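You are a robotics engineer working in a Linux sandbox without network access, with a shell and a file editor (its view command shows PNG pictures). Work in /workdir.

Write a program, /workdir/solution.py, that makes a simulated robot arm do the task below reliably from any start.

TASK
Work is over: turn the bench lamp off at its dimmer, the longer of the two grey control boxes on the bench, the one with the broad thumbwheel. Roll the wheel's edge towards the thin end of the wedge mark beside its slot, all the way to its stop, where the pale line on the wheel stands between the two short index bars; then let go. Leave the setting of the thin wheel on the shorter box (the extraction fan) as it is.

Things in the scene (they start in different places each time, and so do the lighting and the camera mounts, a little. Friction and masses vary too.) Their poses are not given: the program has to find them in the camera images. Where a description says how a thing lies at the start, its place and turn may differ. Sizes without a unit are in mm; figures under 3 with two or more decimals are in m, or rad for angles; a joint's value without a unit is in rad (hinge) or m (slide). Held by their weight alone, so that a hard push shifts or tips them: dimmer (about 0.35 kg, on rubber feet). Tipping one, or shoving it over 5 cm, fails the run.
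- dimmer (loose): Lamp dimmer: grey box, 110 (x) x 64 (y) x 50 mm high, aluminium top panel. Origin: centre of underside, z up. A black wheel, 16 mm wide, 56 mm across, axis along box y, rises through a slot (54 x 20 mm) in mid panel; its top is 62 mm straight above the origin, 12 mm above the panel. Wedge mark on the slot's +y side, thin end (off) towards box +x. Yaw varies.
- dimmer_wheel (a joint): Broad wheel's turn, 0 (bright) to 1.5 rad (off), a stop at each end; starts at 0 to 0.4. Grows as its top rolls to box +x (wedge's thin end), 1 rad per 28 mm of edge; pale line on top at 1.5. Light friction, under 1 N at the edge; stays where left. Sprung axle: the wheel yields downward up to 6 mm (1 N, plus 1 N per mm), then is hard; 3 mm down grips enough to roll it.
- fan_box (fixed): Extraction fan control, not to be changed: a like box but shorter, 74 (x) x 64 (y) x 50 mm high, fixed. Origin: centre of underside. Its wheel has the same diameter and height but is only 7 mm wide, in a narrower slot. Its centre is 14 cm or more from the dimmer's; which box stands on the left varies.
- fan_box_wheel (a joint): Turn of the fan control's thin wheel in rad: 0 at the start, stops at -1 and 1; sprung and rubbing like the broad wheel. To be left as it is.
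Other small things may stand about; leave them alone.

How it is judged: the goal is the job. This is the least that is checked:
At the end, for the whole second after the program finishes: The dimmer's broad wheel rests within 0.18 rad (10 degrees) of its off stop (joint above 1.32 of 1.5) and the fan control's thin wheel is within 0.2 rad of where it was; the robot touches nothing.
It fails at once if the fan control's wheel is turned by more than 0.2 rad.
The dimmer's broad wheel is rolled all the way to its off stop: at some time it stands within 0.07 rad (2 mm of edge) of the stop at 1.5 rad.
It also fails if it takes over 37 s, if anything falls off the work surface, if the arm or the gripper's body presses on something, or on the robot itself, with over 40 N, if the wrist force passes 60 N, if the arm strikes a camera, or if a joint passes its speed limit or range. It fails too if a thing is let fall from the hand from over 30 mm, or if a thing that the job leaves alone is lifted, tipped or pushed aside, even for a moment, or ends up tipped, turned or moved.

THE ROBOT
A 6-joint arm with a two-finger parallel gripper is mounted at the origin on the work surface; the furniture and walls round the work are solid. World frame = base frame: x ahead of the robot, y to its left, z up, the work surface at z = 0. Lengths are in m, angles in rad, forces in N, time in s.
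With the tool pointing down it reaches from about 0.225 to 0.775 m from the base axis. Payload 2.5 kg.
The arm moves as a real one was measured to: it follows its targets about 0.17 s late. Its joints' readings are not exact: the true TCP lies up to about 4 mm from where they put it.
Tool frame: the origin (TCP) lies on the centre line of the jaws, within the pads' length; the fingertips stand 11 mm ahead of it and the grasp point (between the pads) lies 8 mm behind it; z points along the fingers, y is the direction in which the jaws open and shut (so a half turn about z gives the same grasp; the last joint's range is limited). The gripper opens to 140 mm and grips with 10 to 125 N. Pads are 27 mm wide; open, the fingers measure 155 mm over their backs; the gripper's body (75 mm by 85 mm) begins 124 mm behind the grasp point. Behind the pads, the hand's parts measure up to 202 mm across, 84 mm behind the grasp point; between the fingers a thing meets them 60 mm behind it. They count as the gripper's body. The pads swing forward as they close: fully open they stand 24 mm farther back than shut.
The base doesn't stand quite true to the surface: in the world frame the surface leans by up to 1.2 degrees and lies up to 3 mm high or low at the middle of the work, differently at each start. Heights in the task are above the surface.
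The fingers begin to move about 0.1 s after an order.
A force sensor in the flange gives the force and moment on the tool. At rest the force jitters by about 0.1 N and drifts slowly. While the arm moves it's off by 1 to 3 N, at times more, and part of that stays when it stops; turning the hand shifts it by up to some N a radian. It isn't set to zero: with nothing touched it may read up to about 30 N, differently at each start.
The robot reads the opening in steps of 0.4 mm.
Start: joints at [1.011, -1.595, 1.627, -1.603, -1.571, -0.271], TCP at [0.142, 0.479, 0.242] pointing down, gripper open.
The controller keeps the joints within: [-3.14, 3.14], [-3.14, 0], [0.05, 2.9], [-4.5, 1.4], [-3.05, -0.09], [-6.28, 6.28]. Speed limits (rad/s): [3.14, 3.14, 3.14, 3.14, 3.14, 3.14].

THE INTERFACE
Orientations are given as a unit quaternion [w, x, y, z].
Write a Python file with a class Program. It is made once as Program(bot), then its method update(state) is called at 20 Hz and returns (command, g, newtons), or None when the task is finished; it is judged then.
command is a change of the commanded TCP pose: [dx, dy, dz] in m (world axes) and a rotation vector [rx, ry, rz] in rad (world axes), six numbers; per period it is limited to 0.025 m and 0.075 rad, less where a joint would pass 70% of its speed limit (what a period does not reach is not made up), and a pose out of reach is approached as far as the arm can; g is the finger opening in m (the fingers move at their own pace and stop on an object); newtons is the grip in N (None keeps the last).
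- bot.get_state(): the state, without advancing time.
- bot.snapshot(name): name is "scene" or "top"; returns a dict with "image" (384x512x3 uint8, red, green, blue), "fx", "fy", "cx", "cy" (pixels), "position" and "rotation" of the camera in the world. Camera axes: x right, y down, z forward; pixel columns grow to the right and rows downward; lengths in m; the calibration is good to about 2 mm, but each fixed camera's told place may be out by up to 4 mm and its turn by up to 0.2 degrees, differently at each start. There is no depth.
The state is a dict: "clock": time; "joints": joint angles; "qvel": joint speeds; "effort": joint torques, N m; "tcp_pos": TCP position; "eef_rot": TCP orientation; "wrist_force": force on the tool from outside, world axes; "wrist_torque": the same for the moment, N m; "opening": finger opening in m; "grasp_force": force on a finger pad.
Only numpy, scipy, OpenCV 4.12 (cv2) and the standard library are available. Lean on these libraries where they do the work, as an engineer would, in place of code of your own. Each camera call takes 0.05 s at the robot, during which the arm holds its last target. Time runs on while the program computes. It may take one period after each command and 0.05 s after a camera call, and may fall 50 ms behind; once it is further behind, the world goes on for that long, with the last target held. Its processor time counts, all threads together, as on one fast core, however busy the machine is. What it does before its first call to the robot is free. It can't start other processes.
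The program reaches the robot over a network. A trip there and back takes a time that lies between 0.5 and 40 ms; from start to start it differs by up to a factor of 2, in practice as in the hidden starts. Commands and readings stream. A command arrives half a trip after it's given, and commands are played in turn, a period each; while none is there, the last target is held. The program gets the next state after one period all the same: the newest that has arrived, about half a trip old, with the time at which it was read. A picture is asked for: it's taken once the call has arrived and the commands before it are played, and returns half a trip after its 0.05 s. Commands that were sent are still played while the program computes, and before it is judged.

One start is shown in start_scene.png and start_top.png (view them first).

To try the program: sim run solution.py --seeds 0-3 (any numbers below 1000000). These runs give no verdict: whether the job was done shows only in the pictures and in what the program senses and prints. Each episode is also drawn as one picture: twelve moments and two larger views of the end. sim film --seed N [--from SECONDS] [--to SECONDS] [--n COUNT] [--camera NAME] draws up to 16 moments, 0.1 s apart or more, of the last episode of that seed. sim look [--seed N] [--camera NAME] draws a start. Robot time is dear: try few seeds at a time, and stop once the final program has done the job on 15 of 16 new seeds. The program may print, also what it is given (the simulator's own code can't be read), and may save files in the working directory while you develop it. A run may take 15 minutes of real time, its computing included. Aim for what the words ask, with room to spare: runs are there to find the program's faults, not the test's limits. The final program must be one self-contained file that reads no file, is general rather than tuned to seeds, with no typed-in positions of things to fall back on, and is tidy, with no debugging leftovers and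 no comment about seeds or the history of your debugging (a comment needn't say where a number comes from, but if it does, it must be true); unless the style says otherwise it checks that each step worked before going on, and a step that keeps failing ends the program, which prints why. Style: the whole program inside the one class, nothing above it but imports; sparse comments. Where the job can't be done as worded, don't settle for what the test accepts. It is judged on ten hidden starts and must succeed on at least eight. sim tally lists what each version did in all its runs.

View /workdir/start_scene.png

View /workdir/start_top.png

```bash
cd /workdir; ls -la; sim --help; sim run --help; sim look --help; sim film --help; nproc; python3 -c "import cv2,scipy;print(cv2.__version__,scipy.__version__)"
```

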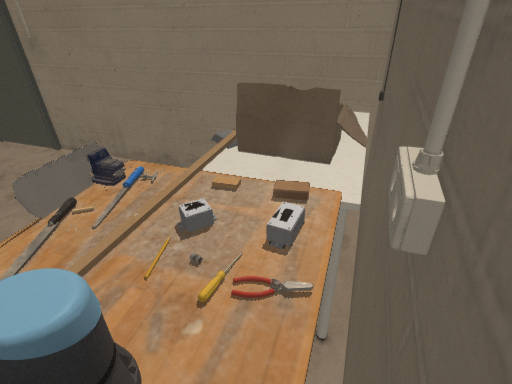

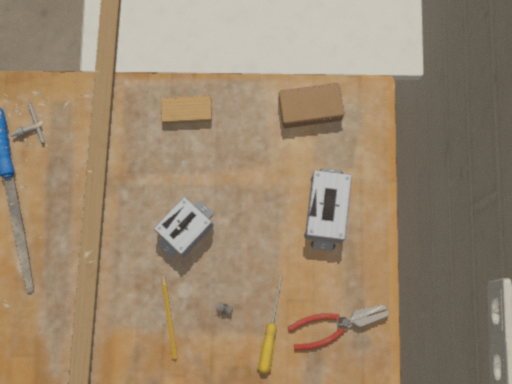

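```text
total 544
drwxr-xr-x  3 agent agent   4096 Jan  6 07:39 .
drwxr-xr-x 23 root  root    4096 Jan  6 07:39 ..
drwxr-xr-x  2 agent agent   4096 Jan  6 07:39 pics
-rw-r--r--  1 agent agent 281058 Jan  1  1970 start_scene.png
-rw-r--r--  1 agent agent 259571 Jan  1  1970 start_top.png
usage: sim [-h] {run,look,film,tally} ...

positional arguments:
  {run,look,film,tally}

options:
  -h, --help            show this help message and exit
usage: sim run [-h] [--seeds SEEDS] [--film] program

positional arguments:
  program

options:
  -h, --help     show this help message and exit
  --seeds SEEDS
  --film
usage: sim look [-h] [--seed SEED] [--camera CAMERA]

options:
  -h, --help       show this help message and exit
  --seed SEED
  --camera CAMERA
usage: sim film [-h] [--seed SEED] [--from START] [--to STOP] [--n N]
                [--camera CAMERA]

options:
  -h, --help       show this help message and exit
  --seed SEED
  --from START
  --to STOP
  --n N
  --camera CAMERA
4
4.12.0 1.16.1
```

```bash
cd /workdir; for s in 1 2 3 4 5 6; do sim look --seed $s --camera top; done; ls pics; sim tally
```

```text
picture: /workdir/pics/look_1.png
picture: /workdir/pics/look_2.png
picture: /workdir/pics/look_3.png
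picture: /workdir/pics/look_4.png
picture: /workdir/pics/look_5.png
picture: /workdir/pics/look_6.png
look_1.png
look_2.png
look_3.png
look_4.png
look_5.png
look_6.png
no runs yet
```

```bash
cd /workdir; python3 -c "
import cv2,numpy as np
ims=[cv2.imread(f'pics/look_{i}.png') for i in range(1,7)]
print(ims[0].shape)
cv2.imwrite('m.png',np.vstack([np.hstack(ims[:3]),np.hstack(ims[3:])]))
a=cv2.imread('start_top.png')[150:280,140:370];b=cv2.imread('start_scene.png')[170:300,130:360]
cv2.imwrite('z.png',cv2.resize(np.vstack([a,b]),None,fx=5,fy=5,interpolation=cv2.INTER_CUBIC))
"
```

View /workdir/m.png

View /workdir/z.png

```text
(384, 512, 3)
```

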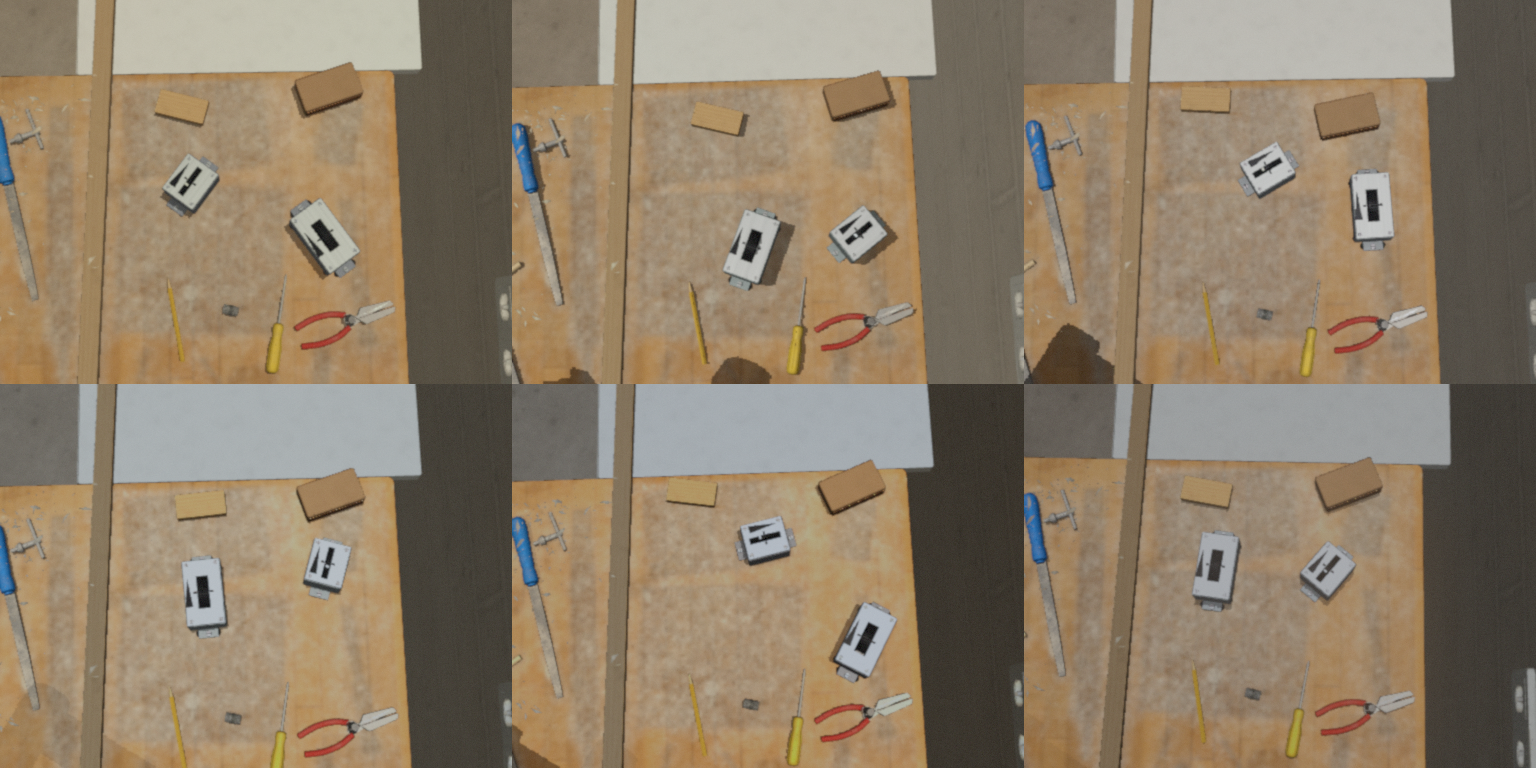

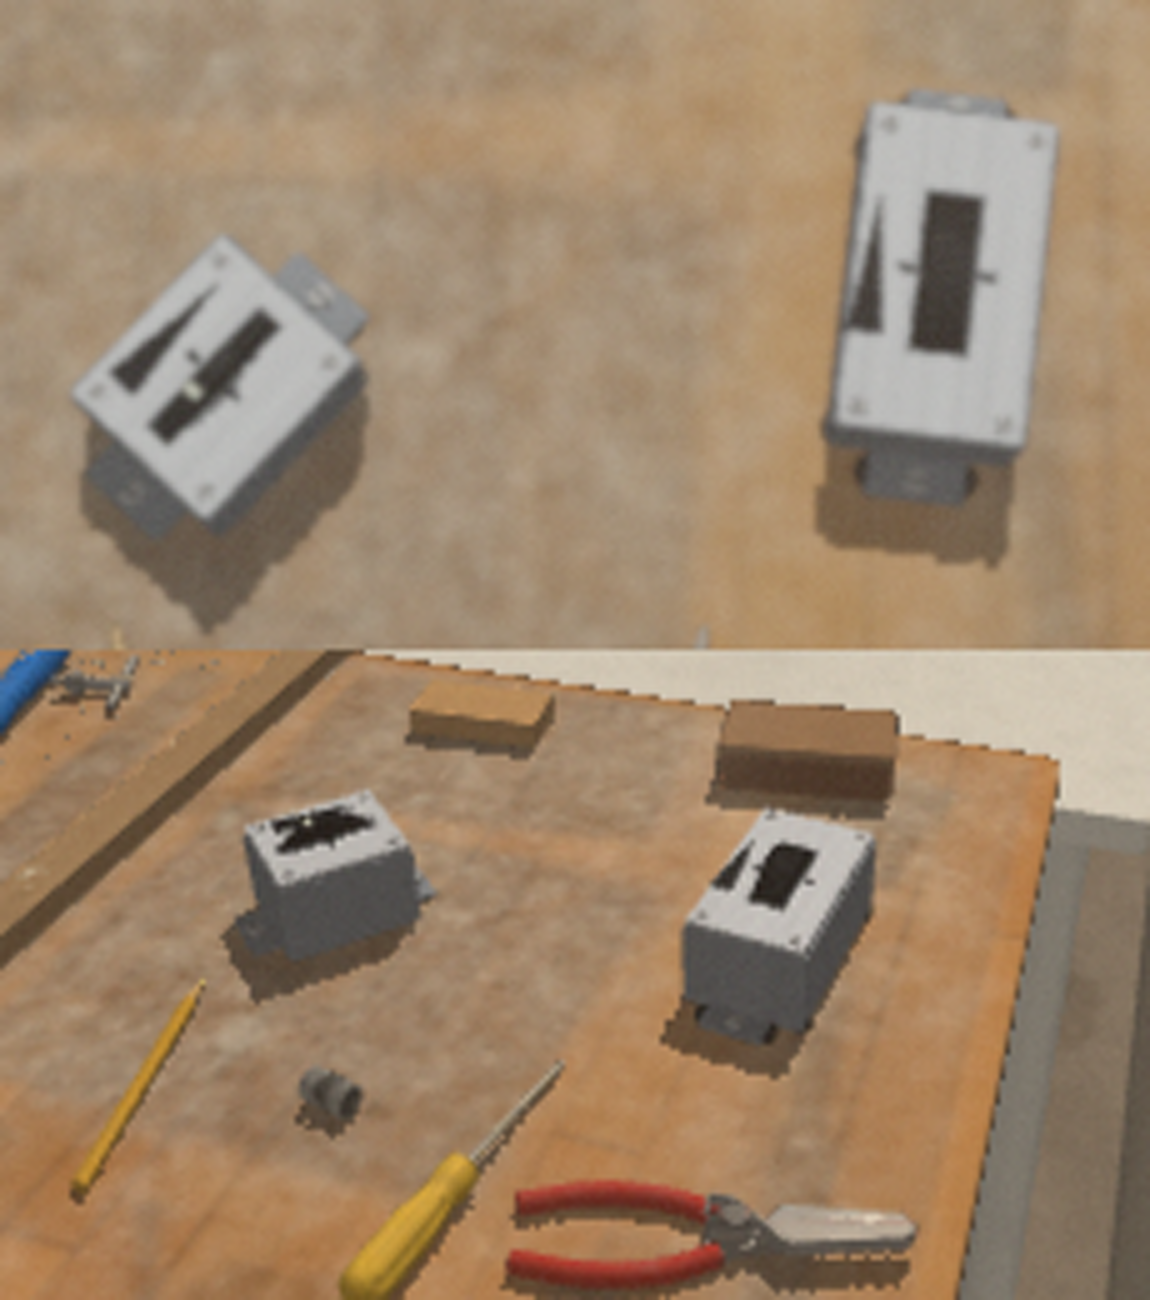

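```bash
cd /workdir; mkdir -p d; cat > cap.py <<'E'
import pickle,time,numpy as np
class Program:
    def __init__(s,bot): s.bot=bot
    def update(s,st):
        d={n:s.bot.snapshot(n) for n in('top','scene')}; d['st']=st
        print(st); print({n:{k:v for k,v in d[n].items() if k!='image'} for n in('top','scene')})
        pickle.dump(d,open('d/cap_%d.pkl'%time.time_ns(),'wb'))
E
sim run cap.py --seeds 0-2; ls d; for s in $(seq 7 30); do sim look --seed $s --camera top >/dev/null; done
python3 -c "
import cv2,numpy as np
ims=[cv2.imread(f'pics/look_{i}.png')[70:330,110:420] for i in range(7,31)]
cv2.imwrite('m.png',np.vstack([np.hstack(ims[i:i+6]) for i in range(0,24,6)]))"
```

View /workdir/m.png

```text
seed 0: ran (1.48 s)
  peaks (forces smoothed over 0.04 s; joint_speed as a share of its limit): {'wrist_N': 0.02, 'joint_speed': 0.0}
  printed:
    {'clock': 0.0, 'joints': array([ 1.0107  , -1.5945  ,  1.6272  , -1.6035  , -1.5708  , -0.271308]), 'qvel': array([ 9.80743864e-04, -3.86241163e-04, -1.84515042e-03, -4.41710982e-04,
           -1.55973698e-03, -1.12062324e-05]), 'effort': array([ 8.30768835e-03, -2.29114315e+01, -2.36751011e+01, -2.61983999e+00,
           -1.45254023e-02,  3.66224374e-03]), 'tcp_pos': array([0.14239726, 0.47930308, 0.24219886]), 'eef_rot': array([1.04889335e-06, 8.01495769e-01, 5.98000444e-01, 2.37613985e-06]), 'wrist_force': array([ 3.31822054,  5.98044582, -9.99191037]), 'wrist_torque': array([ 0.15420025, -0.19627066, -0.06570955]), 'grasp_force': 0.0, 'opening': 0.139908}
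    {'top': {'fx': 803.5968760673791, 'fy': 803.5968760673791, 'cx': 262.39223871462275, 'cy': 182.46641968677807, 'position': array([ 0.28998825, -0.05607574,  1.34582166]), 'rotation': array([-0.07164891,  0.70488546, -0.70265698,  0.06539182])}, 'scene': {'fx': 306.00545933676204, 'fy': 306.00545933676204, 'cx': 254.39882894401492, 'cy': 190.35624189496622, 'position': array([-0.12725613, -0.33582934,  0.50586716]), 'rotation': array([-0.4010193 ,  0.71776408, -0.50749765,  0.25776808])}}
seed 1: ran (1.48 s)
  peaks (forces smoothed over 0.04 s; joint_speed as a share of its limit): {'wrist_N': 0.02, 'joint_speed': 0.0}
  printed:
    {'clock': 0.0, 'joints': array([ 1.0107  , -1.5945  ,  1.6272  , -1.6035  , -1.5708  , -0.271296]), 'qvel': array([-0.00026193,  0.00049296, -0.0017489 , -0.00033979,  0.00173016,
            0.00113668]), 'effort': array([-4.64688077e-01, -2.21056527e+01, -2.37177657e+01, -2.65470530e+00,
           -1.81125071e-02,  8.56336474e-03]), 'tcp_pos': array([0.14239726, 0.47930308, 0.24219886]), 'eef_rot': array([1.04887909e-06, 8.01499357e-01, 5.97995635e-01, 2.37614615e-06]), 'wrist_force': array([ 0.78085815, -5.98451319, -2.58418969]), 'wrist_torque': array([-0.06206886,  0.02283089, -0.06313321]), 'grasp_force': 0.0, 'opening': 0.139908}
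    {'top': {'fx': 803.5968760673791, 'fy': 803.5968760673791, 'cx': 262.39223871462275, 'cy': 182.46641968677807, 'position': array([ 0.31399478, -0.05107118,  1.34373218]), 'rotation': array([ 0.05140466, -0.69845837,  0.71153403, -0.05685758])}, 'scene': {'fx': 306.00545933676204, 'fy': 306.00545933676204, 'cx': 254.39882894401492, 'cy': 190.35624189496622, 'position': array([-0.10357947, -0.31181762,  0.52136096]), 'rotation': array([-0.39179701,  0.72831978, -0.49762631,  0.26155966])}}
seed 2: ran (1.47 s)
  peaks (forces smoothed over 0.04 s; joint_speed as a share of its limit): {'wrist_N': 0.02, 'joint_speed': 0.0}
  printed:
    {'clock': 0.0, 'joints': array([ 1.0107  , -1.5945  ,  1.6272  , -1.6035  , -1.5708  , -0.271296]), 'qvel': array([-5.43609157e-04, -5.79275770e-04,  1.23869275e-03, -4.43090409e-05,
            8.57633412e-04, -1.57571927e-03]), 'effort': array([ 1.21246479e-01, -2.31187092e+01, -2.36637033e+01, -2.61157495e+00,
           -1.02923039e-02, -6.62477737e-03]), 'tcp_pos': array([0.14239726, 0.47930308, 0.24219886]), 'eef_rot': array([1.04887909e-06, 8.01499357e-01, 5.97995635e-01, 2.37614615e-06]), 'wrist_force': array([-0.25164565, -2.04764796, -8.65014913]), 'wrist_torque': array([ 0.06579061,  0.12179389, -0.02999165]), 'grasp_force': 0.0, 'opening': 0.139908}
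    {'top': {'fx': 803.5968760673791, 'fy': 803.5968760673791, 'cx': 262.39223871462275, 'cy': 182.46641968677807, 'position': array([ 0.27148406, -0.0780622 ,  1.36504464]), 'rotation': array([ 0.07438566, -0.6929392 ,  0.71454469, -0.06105674])}, 'scene': {'fx': 306.00545933676204, 'fy': 306.00545933676204, 'cx': 254.39882894401492, 'cy': 190.35624189496622, 'position': array([-0.13326144, -0.33921226,  0.50980399]), 'rotation': array([-0.39580561,  0.72539442, -0.49695918,  0.26490078])}}
3 run
cap_1799221266967781906.pkl
cap_1799221267208570488.pkl
cap_1799221267641716298.pkl
```

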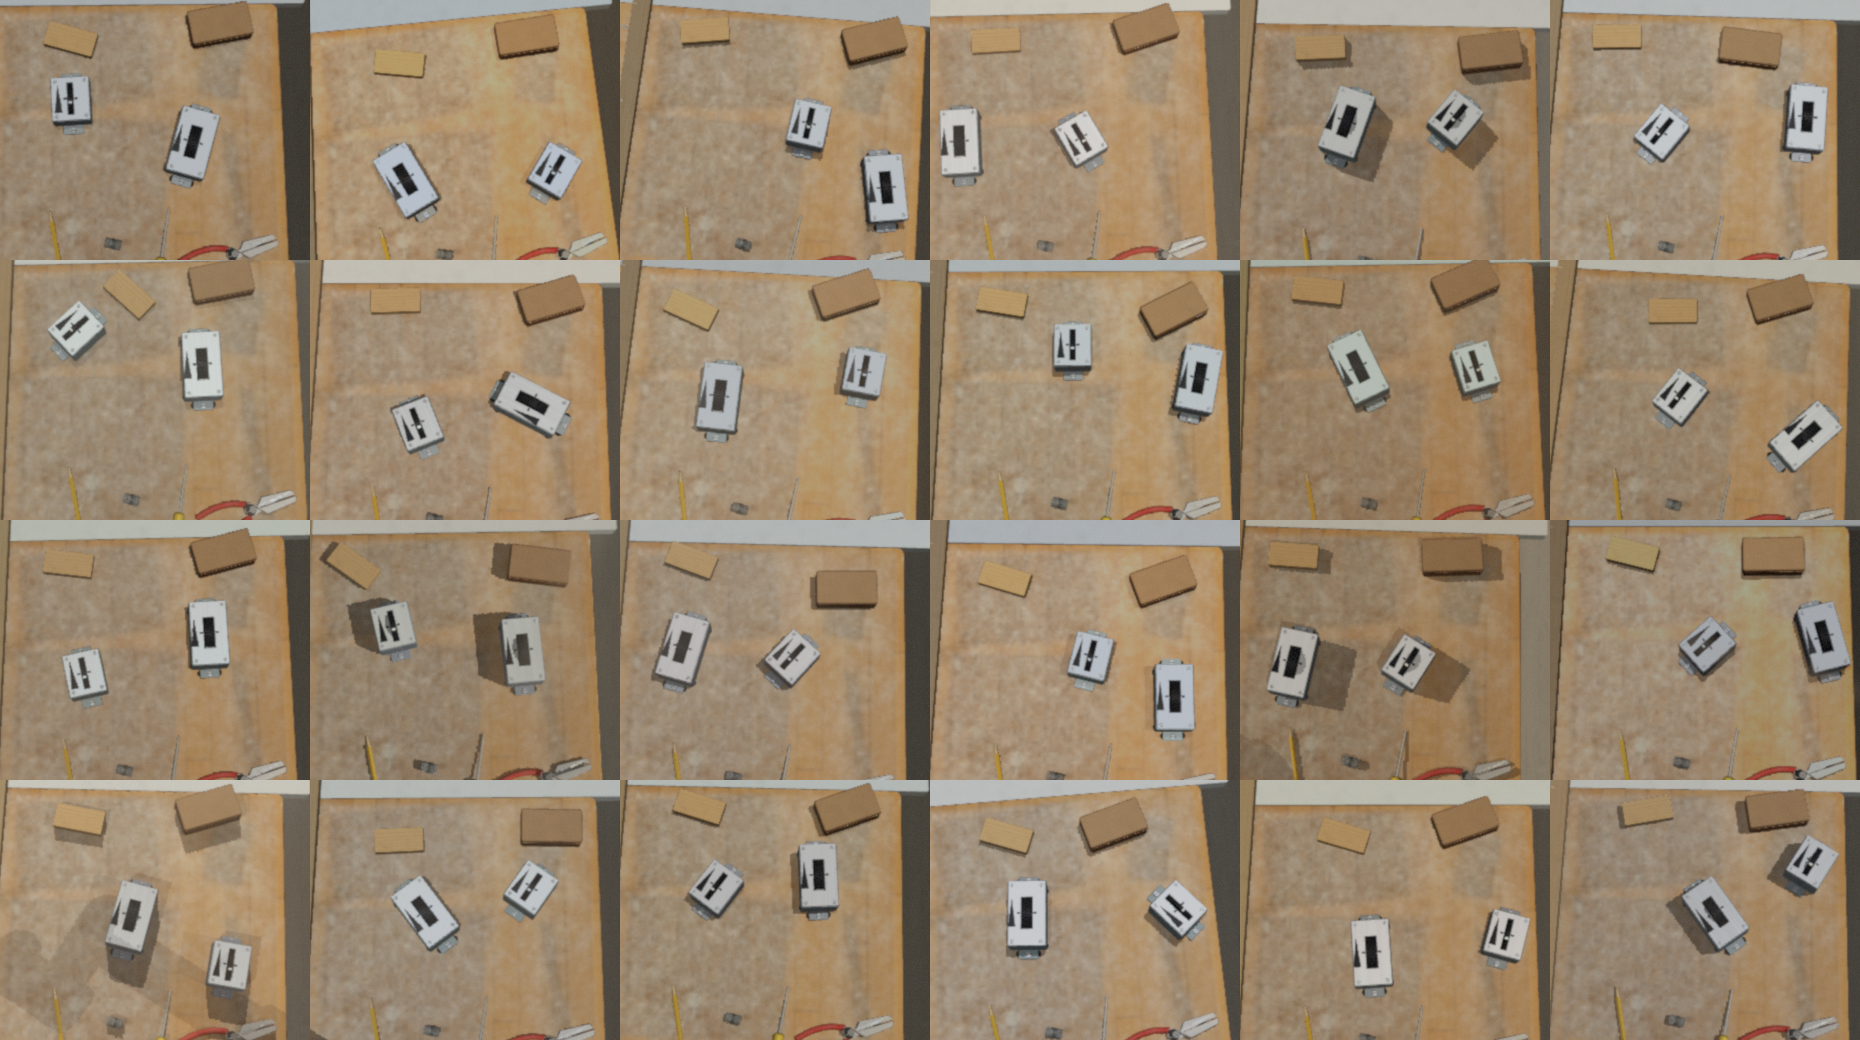

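```bash
cd /workdir; cat > rect.py <<'E'
import cv2,numpy as np,pickle,glob
from scipy.spatial.transform import Rotation as R
def proj(c,P):
    q=R.from_quat(np.roll(c['rotation'],-1)).inv().apply((P-c['position']).reshape(-1,3)).reshape(P.shape)
    return np.stack([c['fx']*q[...,0]/q[...,2]+c['cx'],c['fy']*q[...,1]/q[...,2]+c['cy']],-1).astype(np.float32)
def back(c,u,v,z):
    d=R.from_quat(np.roll(c['rotation'],-1)).apply([(u-c['cx'])/c['fx'],(v-c['cy'])/c['fy'],1]);return c['position']+d*(z-c['position'][2])/d[2]
out=[]
for f in sorted(glob.glob('d/cap*')):
    d=pickle.load(open(f,'rb'));c=d['top'];im=c['image']
    h=cv2.cvtColor(im,cv2.COLOR_RGB2HSV)
    m=((h[...,1]<35)&(h[...,2]>135)).astype(np.uint8)
    for k in cv2.findContours(m,cv2.RETR_EXTERNAL,cv2.CHAIN_APPROX_NONE)[0]:
        if 2000<cv2.contourArea(k)<3500:
            P=np.array([back(c,*p,.05)[:2] for p in k[:,0]],np.float32)
            (x,y),(w,hh),a=cv2.minAreaRect(P*1000);a=np.radians(a+(90 if hh>w else 0))
            if np.cos(a)<0:a+=np.pi
            print(x,y,w,hh,a)
            X,Y=np.meshgrid(np.arange(-70,70,.2),np.arange(45,-45,-.2))
            W=np.stack([x+X*np.cos(a)-Y*np.sin(a),y+X*np.sin(a)+Y*np.cos(a),X*0+50],-1)/1000
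            row=[cv2.remap(d[n]['image'],proj(d[n],W),None,cv2.INTER_CUBIC) for n in('top','scene')]
            for r in row:
                for i in range(0,700,50):
                    for j in range(25,450,50): cv2.circle(r,(i,j),1,(255,0,0),-1)
            out.append(np.hstack(row))
cv2.imwrite('z.png',np.vstack(out)[...,::-1])
E
python3 rect.py
```

View /workdir/z.png

```text
427.84027099609375 -16.68396759033203 61.972999572753906 117.58456420898438 5.914423915780985
430.8164367675781 -158.90444946289062 118.8413314819336 60.90681457519531 0.6121600005409846
568.5910034179688 45.40488815307617 62.75221633911133 114.48629760742188 5.86528912630124
```

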